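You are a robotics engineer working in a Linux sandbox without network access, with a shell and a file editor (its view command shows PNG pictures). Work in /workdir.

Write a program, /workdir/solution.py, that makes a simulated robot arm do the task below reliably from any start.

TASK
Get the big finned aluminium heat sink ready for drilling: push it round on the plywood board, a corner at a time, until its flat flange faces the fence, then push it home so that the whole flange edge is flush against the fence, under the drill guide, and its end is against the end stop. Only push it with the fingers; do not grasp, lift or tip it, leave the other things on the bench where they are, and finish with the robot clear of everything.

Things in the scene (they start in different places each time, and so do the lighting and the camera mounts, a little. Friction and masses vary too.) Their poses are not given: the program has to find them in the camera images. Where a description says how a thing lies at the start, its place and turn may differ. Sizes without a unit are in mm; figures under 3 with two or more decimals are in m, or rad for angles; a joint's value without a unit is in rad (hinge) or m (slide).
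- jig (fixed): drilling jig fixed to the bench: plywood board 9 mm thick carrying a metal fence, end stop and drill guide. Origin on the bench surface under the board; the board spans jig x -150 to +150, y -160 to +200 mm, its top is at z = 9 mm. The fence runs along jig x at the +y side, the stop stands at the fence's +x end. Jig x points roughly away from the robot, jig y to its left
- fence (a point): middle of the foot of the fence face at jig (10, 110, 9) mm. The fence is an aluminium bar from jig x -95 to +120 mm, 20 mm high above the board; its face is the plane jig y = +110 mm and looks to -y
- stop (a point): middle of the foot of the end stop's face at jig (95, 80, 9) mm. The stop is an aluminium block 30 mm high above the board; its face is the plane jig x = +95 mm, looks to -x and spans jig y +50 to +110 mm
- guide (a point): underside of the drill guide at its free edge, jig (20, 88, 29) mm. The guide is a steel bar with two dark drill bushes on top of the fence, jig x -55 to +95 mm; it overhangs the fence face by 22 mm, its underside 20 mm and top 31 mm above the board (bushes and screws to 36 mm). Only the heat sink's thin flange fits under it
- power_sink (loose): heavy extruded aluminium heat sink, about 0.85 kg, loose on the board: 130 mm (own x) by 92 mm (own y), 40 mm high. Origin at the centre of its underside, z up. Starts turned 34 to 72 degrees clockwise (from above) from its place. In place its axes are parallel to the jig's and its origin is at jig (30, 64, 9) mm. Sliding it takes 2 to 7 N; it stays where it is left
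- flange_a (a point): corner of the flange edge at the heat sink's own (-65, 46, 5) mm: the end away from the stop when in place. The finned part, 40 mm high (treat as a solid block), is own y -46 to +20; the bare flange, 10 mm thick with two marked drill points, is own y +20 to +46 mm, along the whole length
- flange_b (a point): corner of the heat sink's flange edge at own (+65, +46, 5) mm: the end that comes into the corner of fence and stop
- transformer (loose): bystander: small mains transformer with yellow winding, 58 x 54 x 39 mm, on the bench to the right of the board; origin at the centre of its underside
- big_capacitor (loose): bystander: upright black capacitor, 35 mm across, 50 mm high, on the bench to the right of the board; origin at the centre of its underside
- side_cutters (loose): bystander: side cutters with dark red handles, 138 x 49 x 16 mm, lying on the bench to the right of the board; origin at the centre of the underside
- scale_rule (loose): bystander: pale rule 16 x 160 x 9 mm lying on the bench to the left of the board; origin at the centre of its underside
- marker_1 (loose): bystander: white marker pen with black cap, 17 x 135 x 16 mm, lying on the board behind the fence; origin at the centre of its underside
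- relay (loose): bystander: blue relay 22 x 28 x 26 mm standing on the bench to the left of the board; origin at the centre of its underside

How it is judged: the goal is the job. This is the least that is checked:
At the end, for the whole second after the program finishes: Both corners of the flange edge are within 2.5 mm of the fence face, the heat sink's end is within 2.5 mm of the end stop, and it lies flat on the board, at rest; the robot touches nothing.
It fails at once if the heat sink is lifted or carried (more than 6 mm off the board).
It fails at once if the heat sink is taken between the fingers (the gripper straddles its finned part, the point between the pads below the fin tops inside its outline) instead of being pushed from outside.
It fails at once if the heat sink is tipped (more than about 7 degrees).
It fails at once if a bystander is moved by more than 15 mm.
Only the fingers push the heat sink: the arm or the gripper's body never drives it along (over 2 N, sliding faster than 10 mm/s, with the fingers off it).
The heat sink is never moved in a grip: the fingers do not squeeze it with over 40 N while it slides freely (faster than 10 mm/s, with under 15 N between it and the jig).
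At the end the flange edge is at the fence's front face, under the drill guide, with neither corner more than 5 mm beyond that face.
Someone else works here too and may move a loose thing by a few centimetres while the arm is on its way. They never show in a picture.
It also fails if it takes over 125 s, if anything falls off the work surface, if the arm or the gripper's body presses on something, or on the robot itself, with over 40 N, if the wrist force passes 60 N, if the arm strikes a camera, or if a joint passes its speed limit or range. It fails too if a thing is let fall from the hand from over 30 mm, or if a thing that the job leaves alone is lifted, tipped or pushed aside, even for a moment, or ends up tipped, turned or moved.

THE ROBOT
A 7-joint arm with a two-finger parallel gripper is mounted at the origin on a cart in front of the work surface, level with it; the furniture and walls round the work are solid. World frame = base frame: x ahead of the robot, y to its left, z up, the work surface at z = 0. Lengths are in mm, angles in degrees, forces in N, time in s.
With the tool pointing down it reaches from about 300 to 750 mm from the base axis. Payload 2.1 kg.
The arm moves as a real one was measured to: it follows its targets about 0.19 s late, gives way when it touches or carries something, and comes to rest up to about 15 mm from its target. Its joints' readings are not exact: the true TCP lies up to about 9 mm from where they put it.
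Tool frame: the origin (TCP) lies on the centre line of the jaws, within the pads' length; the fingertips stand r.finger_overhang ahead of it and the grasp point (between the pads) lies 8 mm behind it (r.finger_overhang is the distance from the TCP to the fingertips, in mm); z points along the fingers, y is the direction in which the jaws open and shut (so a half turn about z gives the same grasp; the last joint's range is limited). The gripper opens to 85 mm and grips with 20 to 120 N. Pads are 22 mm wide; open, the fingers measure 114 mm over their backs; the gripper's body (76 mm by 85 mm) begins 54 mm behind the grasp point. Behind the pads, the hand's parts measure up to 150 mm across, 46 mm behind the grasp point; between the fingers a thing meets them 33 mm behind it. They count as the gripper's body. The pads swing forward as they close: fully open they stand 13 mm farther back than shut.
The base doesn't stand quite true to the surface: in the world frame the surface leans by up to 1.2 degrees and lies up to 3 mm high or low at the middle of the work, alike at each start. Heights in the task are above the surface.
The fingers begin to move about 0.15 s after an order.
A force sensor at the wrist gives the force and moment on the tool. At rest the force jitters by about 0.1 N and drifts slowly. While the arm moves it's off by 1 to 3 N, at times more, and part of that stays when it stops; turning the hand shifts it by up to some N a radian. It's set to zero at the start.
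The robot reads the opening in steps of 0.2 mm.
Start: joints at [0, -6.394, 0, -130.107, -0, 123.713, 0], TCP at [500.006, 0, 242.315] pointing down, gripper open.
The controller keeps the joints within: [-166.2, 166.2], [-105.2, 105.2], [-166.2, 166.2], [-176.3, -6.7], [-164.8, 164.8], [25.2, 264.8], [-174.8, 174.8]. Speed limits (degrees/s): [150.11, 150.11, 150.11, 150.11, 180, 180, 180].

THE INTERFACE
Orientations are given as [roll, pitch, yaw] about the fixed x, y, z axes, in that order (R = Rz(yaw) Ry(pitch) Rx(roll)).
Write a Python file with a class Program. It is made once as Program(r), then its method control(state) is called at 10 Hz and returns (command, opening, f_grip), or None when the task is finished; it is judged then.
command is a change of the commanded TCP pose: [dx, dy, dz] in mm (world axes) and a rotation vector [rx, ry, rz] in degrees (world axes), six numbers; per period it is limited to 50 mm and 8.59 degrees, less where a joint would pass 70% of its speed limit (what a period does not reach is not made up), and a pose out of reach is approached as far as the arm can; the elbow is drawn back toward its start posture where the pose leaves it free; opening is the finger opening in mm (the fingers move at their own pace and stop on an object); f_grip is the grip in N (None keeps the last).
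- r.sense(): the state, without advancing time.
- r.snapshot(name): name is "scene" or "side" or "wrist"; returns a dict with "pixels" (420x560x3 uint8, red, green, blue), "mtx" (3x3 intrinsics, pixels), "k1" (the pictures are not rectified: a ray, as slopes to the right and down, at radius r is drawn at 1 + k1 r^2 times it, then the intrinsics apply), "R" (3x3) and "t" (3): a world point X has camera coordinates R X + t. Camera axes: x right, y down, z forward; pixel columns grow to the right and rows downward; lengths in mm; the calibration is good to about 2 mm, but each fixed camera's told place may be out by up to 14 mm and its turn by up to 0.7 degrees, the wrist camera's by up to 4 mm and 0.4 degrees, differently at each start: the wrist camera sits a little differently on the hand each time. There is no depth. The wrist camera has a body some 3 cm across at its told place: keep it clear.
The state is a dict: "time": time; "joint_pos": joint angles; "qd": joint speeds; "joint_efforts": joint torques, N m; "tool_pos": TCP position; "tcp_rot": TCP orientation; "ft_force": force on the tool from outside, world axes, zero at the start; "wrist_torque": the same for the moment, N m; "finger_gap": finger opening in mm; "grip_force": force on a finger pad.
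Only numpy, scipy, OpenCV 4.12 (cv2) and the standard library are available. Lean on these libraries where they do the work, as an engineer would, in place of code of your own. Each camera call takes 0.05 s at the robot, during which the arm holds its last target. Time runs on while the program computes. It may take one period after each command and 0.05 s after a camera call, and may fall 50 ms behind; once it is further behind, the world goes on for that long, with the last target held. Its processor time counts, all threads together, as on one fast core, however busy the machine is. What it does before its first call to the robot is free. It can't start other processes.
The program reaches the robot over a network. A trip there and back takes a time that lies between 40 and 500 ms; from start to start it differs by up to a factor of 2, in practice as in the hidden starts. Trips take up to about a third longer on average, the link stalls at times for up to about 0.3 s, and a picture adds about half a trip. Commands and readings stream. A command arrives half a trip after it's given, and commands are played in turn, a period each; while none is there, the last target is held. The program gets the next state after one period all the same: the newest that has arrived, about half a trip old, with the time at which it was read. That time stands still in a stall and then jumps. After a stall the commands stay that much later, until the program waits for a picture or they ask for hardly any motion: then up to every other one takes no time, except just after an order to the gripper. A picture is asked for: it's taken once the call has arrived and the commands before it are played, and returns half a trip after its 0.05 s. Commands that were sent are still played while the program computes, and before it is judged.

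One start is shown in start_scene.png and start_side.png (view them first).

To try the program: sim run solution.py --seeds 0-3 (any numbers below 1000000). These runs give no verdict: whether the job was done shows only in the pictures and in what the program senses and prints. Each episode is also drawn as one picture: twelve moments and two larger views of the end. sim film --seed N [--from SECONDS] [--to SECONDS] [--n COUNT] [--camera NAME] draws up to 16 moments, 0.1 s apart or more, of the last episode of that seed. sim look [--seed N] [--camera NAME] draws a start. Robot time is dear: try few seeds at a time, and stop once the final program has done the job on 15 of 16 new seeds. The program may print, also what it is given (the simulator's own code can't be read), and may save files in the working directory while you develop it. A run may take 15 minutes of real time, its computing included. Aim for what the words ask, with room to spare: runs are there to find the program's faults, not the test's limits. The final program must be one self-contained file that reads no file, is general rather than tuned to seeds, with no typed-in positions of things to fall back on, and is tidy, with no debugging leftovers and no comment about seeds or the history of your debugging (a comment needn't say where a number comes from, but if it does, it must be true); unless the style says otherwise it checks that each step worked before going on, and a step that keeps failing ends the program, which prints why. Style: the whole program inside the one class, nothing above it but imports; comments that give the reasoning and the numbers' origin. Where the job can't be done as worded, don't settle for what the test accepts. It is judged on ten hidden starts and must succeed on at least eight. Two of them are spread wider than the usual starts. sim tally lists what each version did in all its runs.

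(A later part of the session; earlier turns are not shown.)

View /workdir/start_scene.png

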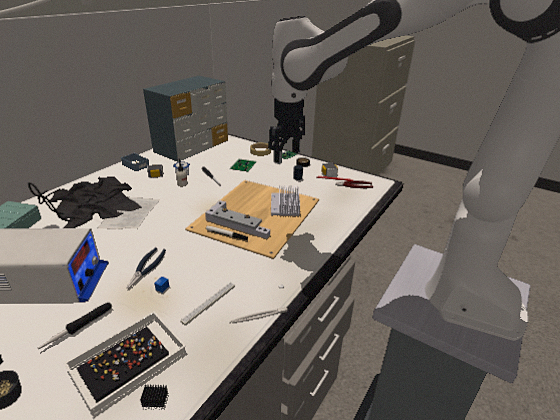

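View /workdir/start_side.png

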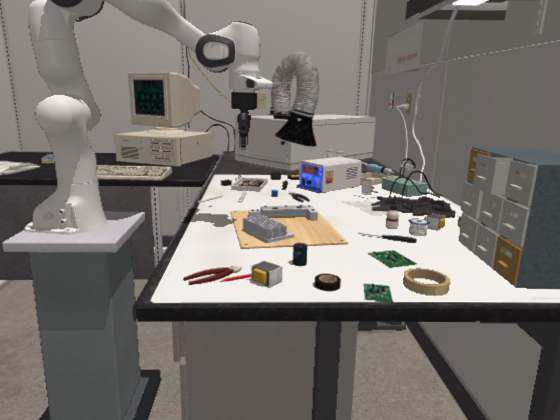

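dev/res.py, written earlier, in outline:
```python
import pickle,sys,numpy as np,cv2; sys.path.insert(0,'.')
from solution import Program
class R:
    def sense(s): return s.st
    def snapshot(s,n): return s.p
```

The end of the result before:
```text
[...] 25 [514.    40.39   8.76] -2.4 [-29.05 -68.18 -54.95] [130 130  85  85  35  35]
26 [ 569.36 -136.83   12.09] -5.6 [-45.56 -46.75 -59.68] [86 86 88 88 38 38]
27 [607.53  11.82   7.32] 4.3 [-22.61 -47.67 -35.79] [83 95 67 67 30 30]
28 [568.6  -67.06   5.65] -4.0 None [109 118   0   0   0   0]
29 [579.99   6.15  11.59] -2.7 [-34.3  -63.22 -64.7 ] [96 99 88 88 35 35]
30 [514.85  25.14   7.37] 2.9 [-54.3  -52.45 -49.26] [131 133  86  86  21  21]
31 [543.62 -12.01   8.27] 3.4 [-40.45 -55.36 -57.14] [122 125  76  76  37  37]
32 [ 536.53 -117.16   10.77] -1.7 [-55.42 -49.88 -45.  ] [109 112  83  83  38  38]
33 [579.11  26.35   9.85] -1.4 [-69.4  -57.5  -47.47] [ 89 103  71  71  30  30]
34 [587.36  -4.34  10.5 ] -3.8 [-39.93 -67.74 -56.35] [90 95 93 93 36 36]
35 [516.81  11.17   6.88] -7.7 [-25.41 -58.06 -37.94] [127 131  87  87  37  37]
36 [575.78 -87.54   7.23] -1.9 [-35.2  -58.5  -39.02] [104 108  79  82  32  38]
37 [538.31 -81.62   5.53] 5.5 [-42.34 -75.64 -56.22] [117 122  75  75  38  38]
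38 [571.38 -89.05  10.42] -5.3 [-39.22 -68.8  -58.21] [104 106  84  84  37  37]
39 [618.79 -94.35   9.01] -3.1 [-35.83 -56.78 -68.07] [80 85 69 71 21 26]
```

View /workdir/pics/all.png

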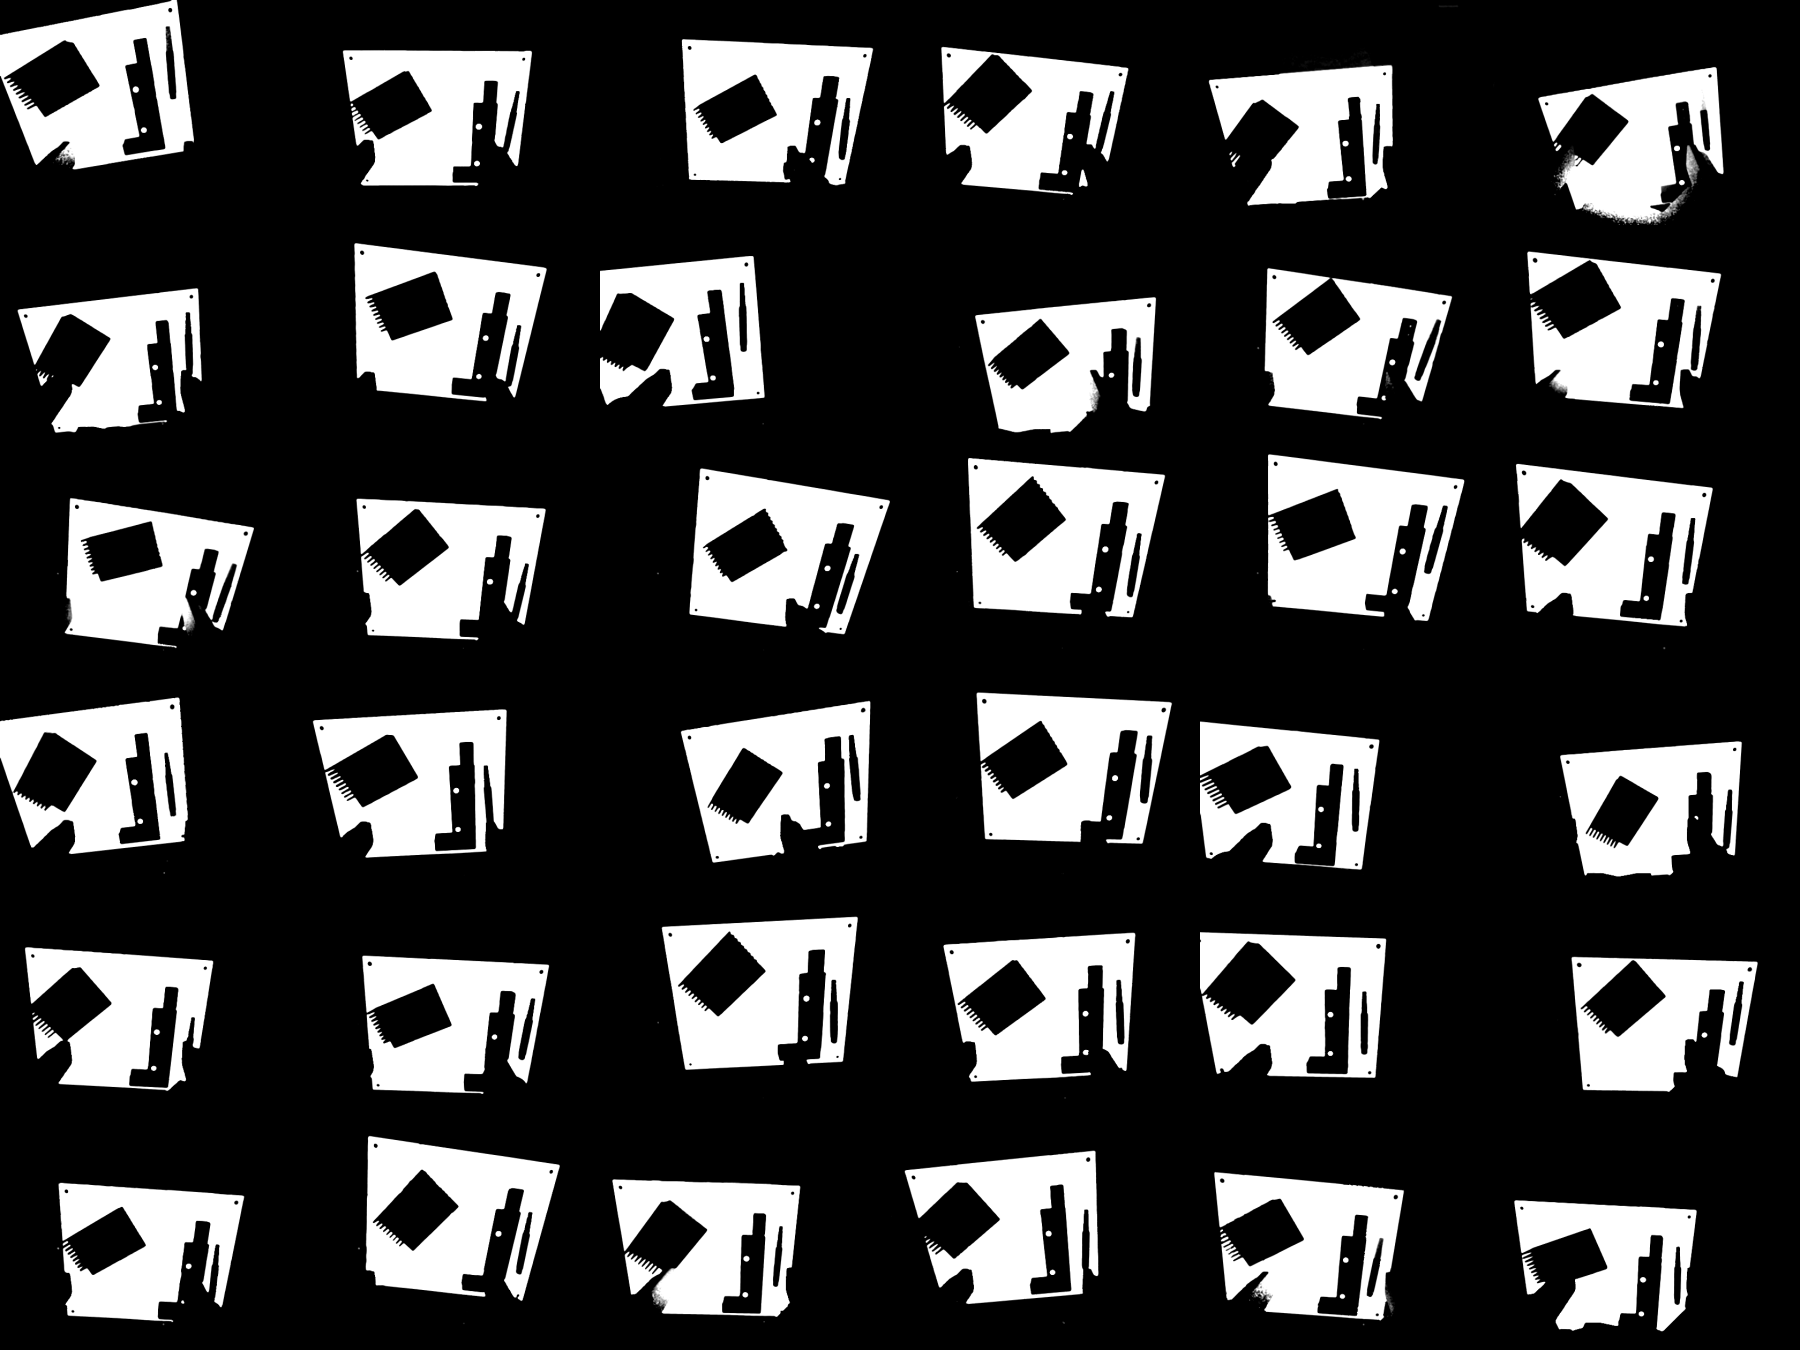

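```bash
cd /workdir; cat > dev/b2.py <<'E'
import sys; sys.path.insert(0,'dev')
from res import *
from scipy.optimize import least_squares
from scipy.spatial.transform import Rotation as Rot
for tag,t0,t1 in ((1361,45,70),(1263,66,90),(1269,57,90),(1270,63,90),(1361,17,22),(1269,0,8)):
    sh,r,P=load(tag); D=[]
    for p,st,f in sh:
        if f and t0<st['time']<t1:
            r.p=p;v=P.snapshot(); j,k,c=P.fit(v,f[0],(5,5,5,.02,.02,.02),f[1],(8,4,2)); e=P.match(v,j,k,3); D.append((v,j,k,e[e[:,8]>0]))
    def res(x,free):
        out=[]; q=x[:7]*free
        for n,(v,j,k,e) in enumerate(D):
            d=x[7+6*n:13+6*n]; jj=(j[0]@Rot.from_rotvec(d[3:]).as_matrix(),j[1]+d[:3])
            pts=np.where(e[:,7:8]>0,P.place([*D[0][2][:2]+q[:2],D[0][2][2]],Rot.from_rotvec(q[3:6]).apply(e[:,:3]))+[0,0,q[2]],e[:,:3])
            out.append(np.sum((e[:,3:5]-P.project(v,jj,pts))*e[:,5:7],1)-q[6]); 
        return np.concatenate(out+[x[:7]*.01]+[(x[7:].reshape(-1,6)/[20,20,20,.1,.1,.1]).ravel()])
    for free in ([1,1,0,0,0,1,1],[1,1,1,1,1,1,1],[1,1,1,0,0,1,1]):
        o=least_squares(res,np.zeros(7+6*len(D)),args=(np.array(free),),loss='soft_l1',f_scale=.3,x_scale='jac')
        print(tag,len(D),'xyz',np.r_[D[0][2][:2],0]+o.x[:3],'rot',np.degrees(o.x[3:6]+[0,0,D[0][2][2]]),'bias %.2f cost %.1f'%(o.x[6],o.cost))
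        E=np.vstack([d[3] for d in D]);G={}
        for rr,mm in zip(E,o.fun):
            for ax in (0,1): G.setdefault((int(rr[7]),'xy'[ax],float(rr[ax]),float(rr[2])),[]).append(mm)
        if not free[2]: print('   ',' | '.join('%d %s%g z%g: %.2f'%(*k,np.median(v)) for k,v in sorted(G.items()) if len(v)>9))
E
python3 dev/b2.py
```

```text
1361 6 xyz [ 6.19 63.9   0.  ] rot [ 0.   -0.    0.25] bias -0.39 cost 27.6
    0 x-150 z0: 0.11 | 0 x-95 z20: 1.21 | 0 x95 z0: -1.71 | 0 x150 z0: 0.20 | 0 y-160 z0: -0.23 | 0 y52.5 z0: 0.02 | 0 y88 z20: -0.80 | 0 y110 z0: -0.14 | 1 y-46 z0: -0.15 | 1 y-46 z10: 0.29 | 1 y-46 z40: 0.02 | 2 x-65 z0: 0.00 | 2 x-65 z10: 0.13
1361 6 xyz [ 6.84 64.97  1.18] rot [3.17 0.3  0.18] bias 0.02 cost 19.3
1361 6 xyz [ 6.32 63.77  2.17] rot [-0.   -0.    0.22] bias -0.67 cost 24.7
1263 6 xyz [30.26 62.81 -0.  ] rot [0.  0.  0.1] bias -0.08 cost 10.2
    0 x-150 z0: -0.01 | 0 x-95 z20: 0.25 | 0 x-55 z20: -0.11 | 0 x150 z0: 0.00 | 0 y88 z20: 0.19 | 0 y88 z31: 0.22 | 0 y110 z0: -0.08 | 0 y110 z20: -0.24 | 0 y200 z0: 0.06 | 1 y-46 z40: 0.00 | 2 x-65 z0: -0.00
1263 6 xyz [30.24 63.42  0.6 ] rot [ 0.89 -0.48  0.23] bias -0.05 cost 10.0
1263 6 xyz [30.3  62.67 -0.43] rot [ 0.  -0.   0.1] bias -0.08 cost 10.2
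1269 6 xyz [30.35 63.05  0.  ] rot [ 0.  -0.   0.2] bias 0.16 cost 7.6
    0 x-150 z0: 0.01 | 0 x-95 z20: 0.13 | 0 x-55 z20: -0.07 | 0 x150 z0: -0.00 | 0 y88 z20: -0.14 | 0 y88 z31: 0.21 | 0 y110 z0: -0.06 | 0 y110 z20: -0.04 | 0 y200 z0: 0.03 | 1 y-46 z40: 0.02 | 2 x-65 z0: -0.02
1269 6 xyz [30.32 64.56  0.96] rot [ 2.93 -0.17  0.28] bias 0.16 cost 6.9
1269 6 xyz [30.44 62.73 -0.95] rot [0.  0.  0.2] bias 0.16 cost 7.5
1270 6 xyz [30.21 63.21  0.  ] rot [-0.   -0.    0.09] bias 0.12 cost 9.9
    0 x-150 z0: 0.00 | 0 x-95 z20: 0.36 | 0 x-55 z20: -0.11 | 0 x150 z0: -0.02 | 0 y88 z20: 0.10 | 0 y88 z31: 0.17 | 0 y110 z0: -0.07 | 0 y110 z20: -0.14 | 0 y200 z0: 0.07 | 1 y-46 z40: -0.00 | 2 x-65 z0: 0.00
1270 6 xyz [30.01 66.7   3.66] rot [ 5.95 -0.69  0.35] bias 0.14 cost 8.4
1270 6 xyz [30.33 62.83 -1.2 ] rot [-0.   -0.    0.08] bias 0.13 cost 9.8
1361 2 xyz [-31.95 -41.79   0.  ] rot [ -0.    -0.   -44.73] bias 0.31 cost 14.1
    0 x-150 z0: 0.28 | 0 x95 z0: -1.56 | 0 x150 z0: 0.44 | 0 y-160 z0: -0.16 | 0 y88 z20: -0.09 | 1 y-46 z40: 0.02 | 1 y46 z0: 0.05 | 1 y46 z10: 0.02 | 2 x65 z10: 0.00
1361 2 xyz [-32.41 -42.35  -5.4 ] rot [  1.31   0.65 -44.91] bias 0.67 cost 12.3
1361 2 xyz [-32.57 -42.46  -4.1 ] rot [ -0.     0.   -44.82] bias 0.72 cost 13.4
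1269 2 xyz [-33.32 -56.32   0.  ] rot [  0.    -0.   -52.81] bias 0.33 cost 15.5
    0 x-150 z0: 0.21 | 0 x95 z0: -1.21 | 0 x150 z0: 0.47 | 0 y-160 z0: -0.41 | 0 y88 z20: -0.19 | 1 y-46 z40: 0.07 | 1 y46 z0: 0.07 | 1 y46 z10: 0.03 | 2 x-65 z10: -0.34 | 2 x65 z10: -0.08
1269 2 xyz [-33.72 -57.1   -5.95] rot [  1.67   1.2  -53.03] bias 0.69 cost 13.2
1269 2 xyz [-33.85 -56.93  -3.29] rot [  0.    -0.   -52.86] bias 0.63 cost 15.3
```

```bash
cd /workdir; cat > dev/gap.txt <<'E'
def _run(s):
    s.LANE=-28
    s.find_jig(); yield from s.survey(); yield from s.push_round()
    yield from s.set_down((0,-46),(0,1),60)
    d=18-11-s.finger()[1]
    yield from s.push(np.array([0,1.,0])*d,speed=35,seat=True); yield from s.settle()
    s.say('load',s.state['ft_force'],s.state['tcp_rot']); s.r.snapshot('wrist'); s.r.snapshot('side')
    yield from s.check(np.array([s.sink[0],64,0]))
    for y in (33,36.5,40):
        yield from s.glide((s.sink[0]-65,y,52)); yield from s.settle(); yield from s.settle(); s.look(s.sink)
    yield from s.glide((s.sink[0]-60,-75,100)); yield from s.settle(); s.look(s.sink)
Program.run=_run
E
cat solution.py dev/wrap.txt dev/gap.txt > dev/views.py; sim run dev/views.py --seeds 0 | tail -14
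```

```text
      12.7   fit [-39.9 -27.3 -19.6] guess [-35.2 -20.5 -21.5] [ 5  5 40 41  8  8] jig [589.6  40.7   9. ] tip [-16.2 -96.8  13.7] own [ 45.6 -57.6]
      14.0   push [21.9 37.9  0. ]  F [ 0.4  1.  -1. ] tip [ -0.6 -68.1  14.4]
      15.1   fit [-39.9  -4.    3.5] guess [-36.8  -3.7   0.5] [15 17 51 51 23 23] jig [590.2  39.5   9.6] tip [  5.  -57.   13.2] own [ 41.6 -55.6]
      18.9   fit [-41.5  -3.2   3.3] guess [-39.9  -4.    3.5] [34 34 89 89 14 14] jig [591.5  38.6   9. ] tip [-37.4 -74.6  62.9] own [ -0.1 -71.6]
      26.8   push [ 0.  83.6  0. ] blocked F [ 4.4 13.8 -7. ] tip [-37.1   9.8  10.7]
      27.5 load [ -3.6 -17.    7.6] [-179.8   -0.7  -88.9]
      33.5   fit [-38.   63.1   0.2] guess [-41.5  64.    0. ] [86 94 44 44 30 30] jig [593.8  37.7   9.6] tip [-128.9   49.9  178.6] own [-91.  -12.9]
      36.6   fit [-38.2  62.6  -0.2] guess [-38.   63.1   0.2] [25 26 25 27  8  9] jig [591.9  39.5   8.2] tip [-102.3   30.8   54.3] own [-64. -32.]
      38.9   fit [-38.2  62.7  -0.4] guess [-38.2  62.6  -0.2] [25 26 23 25  9 10] jig [591.9  39.6   8.4] tip [-102.2   33.6   52.1] own [-63.8 -29.6]
      41.1   fit [-38.1  62.4  -0.1] guess [-38.2  62.7  -0.4] [24 25 20 22  9 10] jig [591.9  39.6   8.2] tip [-102.9   38.6   52.2] own [-64.8 -23.9]
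      43.2   fit [-38.1  62.8   0.2] guess [-38.1  62.4  -0.1] [29 32 59 59  0  0] jig [591.2  39.5   8.4] tip [-96.1 -70.2  96.6] own [ -58.5 -132.8]
    tag 1954 lag 6 lowest tip 12.1
seed 0 drawn, picture: /workdir/pics/film_13_0.png
1 run
```

```bash
cd /workdir; cat > dev/g2.py <<'E'
import sys; sys.path.insert(0,'dev')
from res import *
sh,r,P=load(1954); ims=[]
for p,st,f in sh:
    if st['time']<27 or p['mtx'][0,0]>400: continue
    r.p=p; v=P.snapshot(); im=cv2.undistort(p['pixels'],p['mtx'],np.array([p['k1'],0,0,0]))[:,:,::-1]
    if f is None: j,k,c=P.fit(v,sh[-2][2][0],(3,3,2,.007,.007,.007),np.array([-38,63,0]),(8,4,2)); print('load',k,c.ravel())
    else: j,k,_=f
    print(st['time'],P.eye(v,j))
    # rectify on the plane z=10, 6 px per mm
    X,Y=np.meshgrid(np.arange(-115,-25,1/6),np.arange(130,60,-1/6)); q=P.project(v,j,np.c_[X.ravel(),Y.ravel(),np.full(X.size,10.)]).astype(np.float32).reshape(*X.shape,2)
    o=cv2.remap(np.ascontiguousarray(im),q,None,cv2.INTER_CUBIC)
    for y in (110,97): cv2.line(o,(0,int((130-y)*6)),(50,int((130-y)*6)),(0,0,255))
    ims.append(o)
cv2.imwrite('pics/res.png',np.vstack([np.hstack(ims[:3]),np.hstack(ims[3:6])]))
E
python3 dev/g2.py
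```

View /workdir/pics/res.png

```text
load [-39.98  62.81   0.  ] [28 29 17 24  9  9]
28.0417 [-21.    81.35 152.22]
33.5083 [-109.5   119.76  320.42]
36.6167 [-83.82 102.58 198.38]
38.9 [-84.34 105.05 195.86]
41.0917 [-85.38 110.09 196.07]
43.175 [-78.19   1.2  240.58]
```

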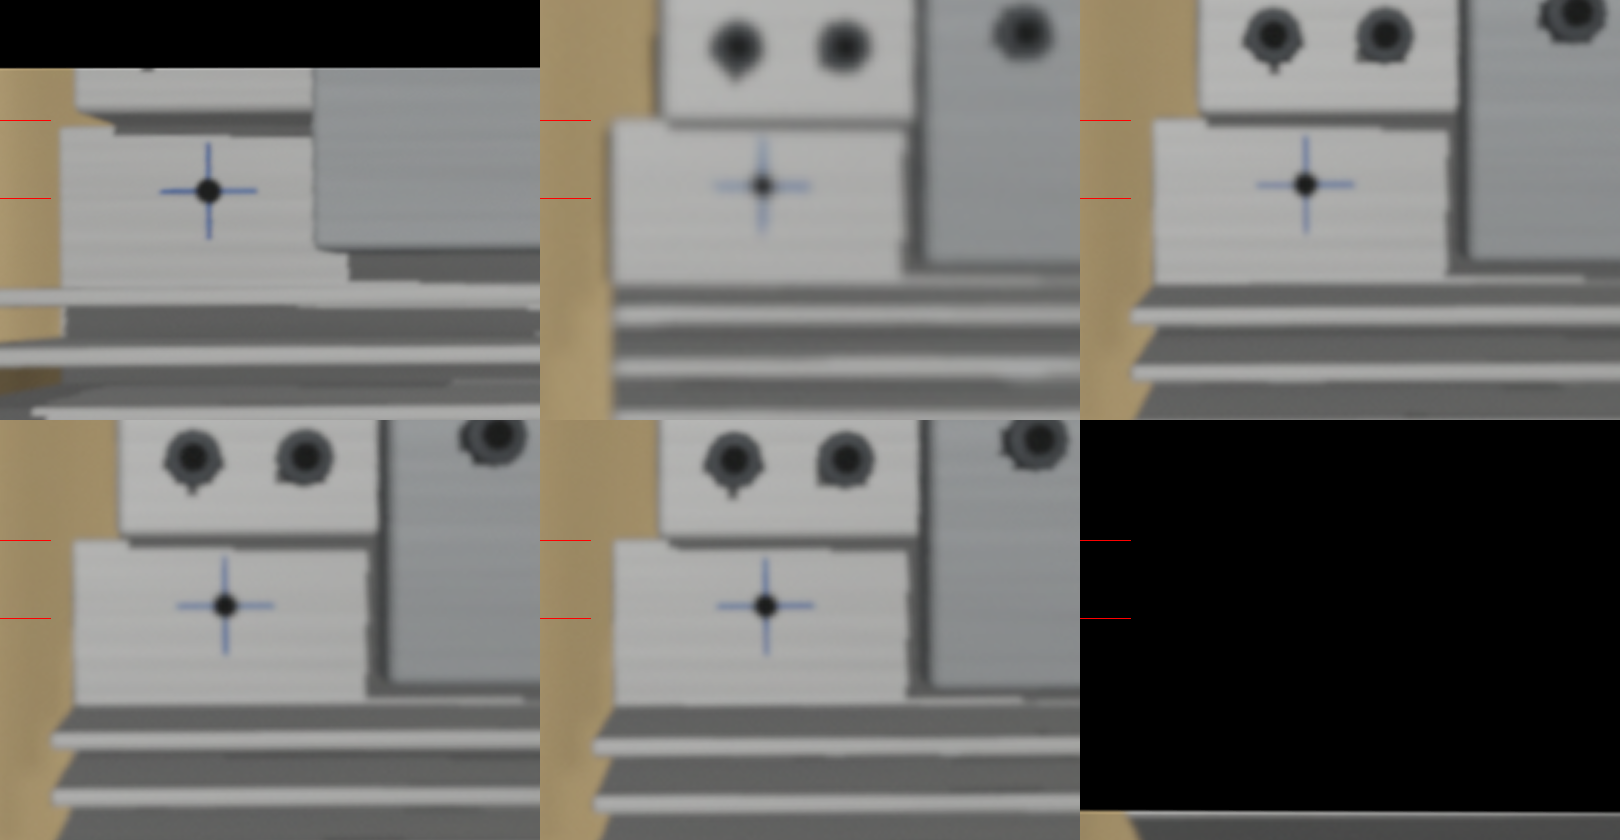

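```bash
cd /workdir; cat > dev/b3.py <<'E'
import sys; sys.path.insert(0,'dev')
from res import *
from scipy.optimize import least_squares
from scipy.spatial.transform import Rotation as Rot
for i,tags in ((0,(1157,1954)),(1,(1263,)),(2,(1269,)),(3,(1270,)),(4,(1361,))):
    D=[];S0=[]
    def add(v,j,k):
        j,k,c=P.fit(v,j,(5,5,5,.02,.02,.02),k,(14,8,4,2)); e=P.match(v,j,k,3)
        for n,s in enumerate(S0):
            if np.abs(s[:2]-k[:2]).max()<3.5 and abs(s[2]-k[2])<.02: break
        else: n=len(S0); S0.append(k)
        D.append((v,j,n,e[e[:,8]>0]))
    for tag in tags:
        sh,r,P=load(tag)
        for p,st,f in sh:
            if f and not(tag==1157 and st['time']>62): r.p=p; add(P.snapshot(),f[0],f[1])
    if i<4:
        for p in [p for n,p,_,_ in pickle.load(open(f'data/p{i}.pkl','rb'))[0] if n=='wrist'][1:]:
            r.p=p; add(P.snapshot(),D[0][1],S0[0])
    S0=np.array(S0); m=12+S0.size
    def res(x,free):
        out=[]; q=x[:12]*free; S=S0+x[12:m].reshape(-1,3)
        for n,(v,j,s,e) in enumerate(D):
            d=x[m+6*n:m+6+6*n]; jj=(j[0]@Rot.from_rotvec(d[3:]).as_matrix(),j[1]+d[:3])
            p=e[:,:3].copy(); L=e[:,7]==1
            top=L&(e[:,2]==40); p[top,2]+=q[6]; p[top&(e[:,1]==-46),1]+=q[7]; p[top&(e[:,1]==20),1]+=q[8]; p[L&(e[:,2]<40)&(e[:,1]==-46),1]+=q[9]
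            p[(e[:,7]==0)&(e[:,0]==95),0]+=q[10]; p[(e[:,7]==0)&(e[:,1]==110),1]+=q[11]
            pts=np.where(e[:,7:8]>0,P.place(S[s],p),p)
            K=v['K']; u=(P.project(v,jj,pts)-K[:2,2])/K[0,0]
            u=u*(1+q[3]*(u**2).sum(1,keepdims=True))*[1,1+q[5]]
            out.append(np.sum((e[:,3:5]-(u*(K[0,0]+q[0])+K[:2,2]+q[1:3]))*e[:,5:7],1)-q[4])
        return np.concatenate(out+[x[:m]*.01]+[(x[m:].reshape(-1,6)/[10,10,10,.05,.05,.05]).ravel()])
    for free in ([0]*4+[1,0]+[0]*6,[0]*4+[1,0]+[1]*6,[1]*12):
        o=least_squares(res,np.zeros(m+6*len(D)),args=(np.array(free),),loss='soft_l1',f_scale=.3,x_scale='jac',max_nfev=25)
        S=S0+o.x[12:m].reshape(-1,3); x=o.x[:12]*free
        print(i,len(D),'cost %.1f'%o.cost,'f cx cy k1% bias asp%',x[:6]*[1,1,1,100,1,100],'topz backtop fronttop backbase stop fence',x[6:],'home',S[S[:,1]>58,:2].ravel())
E
python3 dev/b3.py
```

```text
0 26 cost 80.9 f cx cy k1% bias asp% [ 0.   0.   0.   0.   0.2 -0. ] topz backtop fronttop backbase stop fence [-0. -0. -0. -0.  0. -0.] home [ -8.28  63.77  30.23  62.78 -38.02  64.06]
0 26 cost 48.0 f cx cy k1% bias asp% [ 0.    0.    0.    0.    0.22 -0.  ] topz backtop fronttop backbase stop fence [ 0.15 -0.13 -0.93 -0.29  1.9   0.05] home [ -7.87  62.83  30.16  63.34 -38.    64.24]
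0 26 cost 46.1 f cx cy k1% bias asp% [-2.16  0.31  0.31 -0.27  0.21  0.05] topz backtop fronttop backbase stop fence [ 0.2  -0.02 -1.02 -0.24  1.84  0.08] home [ -7.93  62.81  30.06  63.27 -38.    64.21]
1 21 cost 66.5 f cx cy k1% bias asp% [ 0.   0.   0.   0.   0.1 -0. ] topz backtop fronttop backbase stop fence [-0.  0.  0.  0.  0. -0.] home [-7.06 63.91 30.28 63.01]
1 21 cost 49.5 f cx cy k1% bias asp% [ 0.    0.    0.    0.   -0.01 -0.  ] topz backtop fronttop backbase stop fence [ 0.89 -0.2  -1.13  0.    1.88  0.29] home [-6.55 63.24 30.27 63.53]
1 21 cost 42.7 f cx cy k1% bias asp% [-1.25  1.41  1.28 -0.28 -0.03  0.24] topz backtop fronttop backbase stop fence [ 0.57 -0.02 -1.13 -0.    1.61  0.21] home [-6.8  63.36 30.1  63.51]
2 20 cost 80.6 f cx cy k1% bias asp% [ 0.    0.    0.    0.    0.25 -0.  ] topz backtop fronttop backbase stop fence [-0. -0. -0. -0.  0.  0.] home [15.8  63.25 30.38 62.99]
2 20 cost 50.2 f cx cy k1% bias asp% [ 0.    0.    0.    0.    0.19 -0.  ] topz backtop fronttop backbase stop fence [-1.33 -0.75 -0.83  0.    1.8   0.37] home [15.73 63.92 30.38 63.48]
2 20 cost 46.2 f cx cy k1% bias asp% [-2.28  0.42 -0.23 -0.5   0.13  0.14] topz backtop fronttop backbase stop fence [-1.27 -0.62 -0.92  0.    1.64  0.4 ] home [15.68 63.78 30.24 63.54]
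3 21 cost 80.6 f cx cy k1% bias asp% [0.   0.   0.   0.   0.26 0.  ] topz backtop fronttop backbase stop fence [-0.  0. -0. -0. -0. -0.] home [ 4.27 62.84 30.28 63.27]
3 21 cost 43.2 f cx cy k1% bias asp% [0.   0.   0.   0.   0.21 0.  ] topz backtop fronttop backbase stop fence [-0.32 -0.31 -0.94 -0.78  2.36  0.38] home [ 4.24 63.18 30.29 63.55]
3 21 cost 40.9 f cx cy k1% bias asp% [-1.89  0.67  0.02 -0.43  0.18  0.01] topz backtop fronttop backbase stop fence [-0.36 -0.21 -0.98 -0.76  2.23  0.4 ] home [ 4.2  62.99 30.15 63.55]
4 14 cost 70.4 f cx cy k1% bias asp% [0.   0.   0.   0.   0.27 0.  ] topz backtop fronttop backbase stop fence [ 0.  0. -0.  0.  0. -0.] home [ 6.58 63.98]
4 14 cost 34.8 f cx cy k1% bias asp% [ 0.   0.   0.   0.   0.3 -0. ] topz backtop fronttop backbase stop fence [-0.16 -0.24 -1.01  1.61  2.18  0.61] home [ 7.27 63.5 ]
4 14 cost 22.3 f cx cy k1% bias asp% [0.74 0.59 0.31 0.11 0.41 0.68] topz backtop fronttop backbase stop fence [ 0.24  0.45 -0.86  0.74  2.16  0.13] home [ 7.16 63.35]
```

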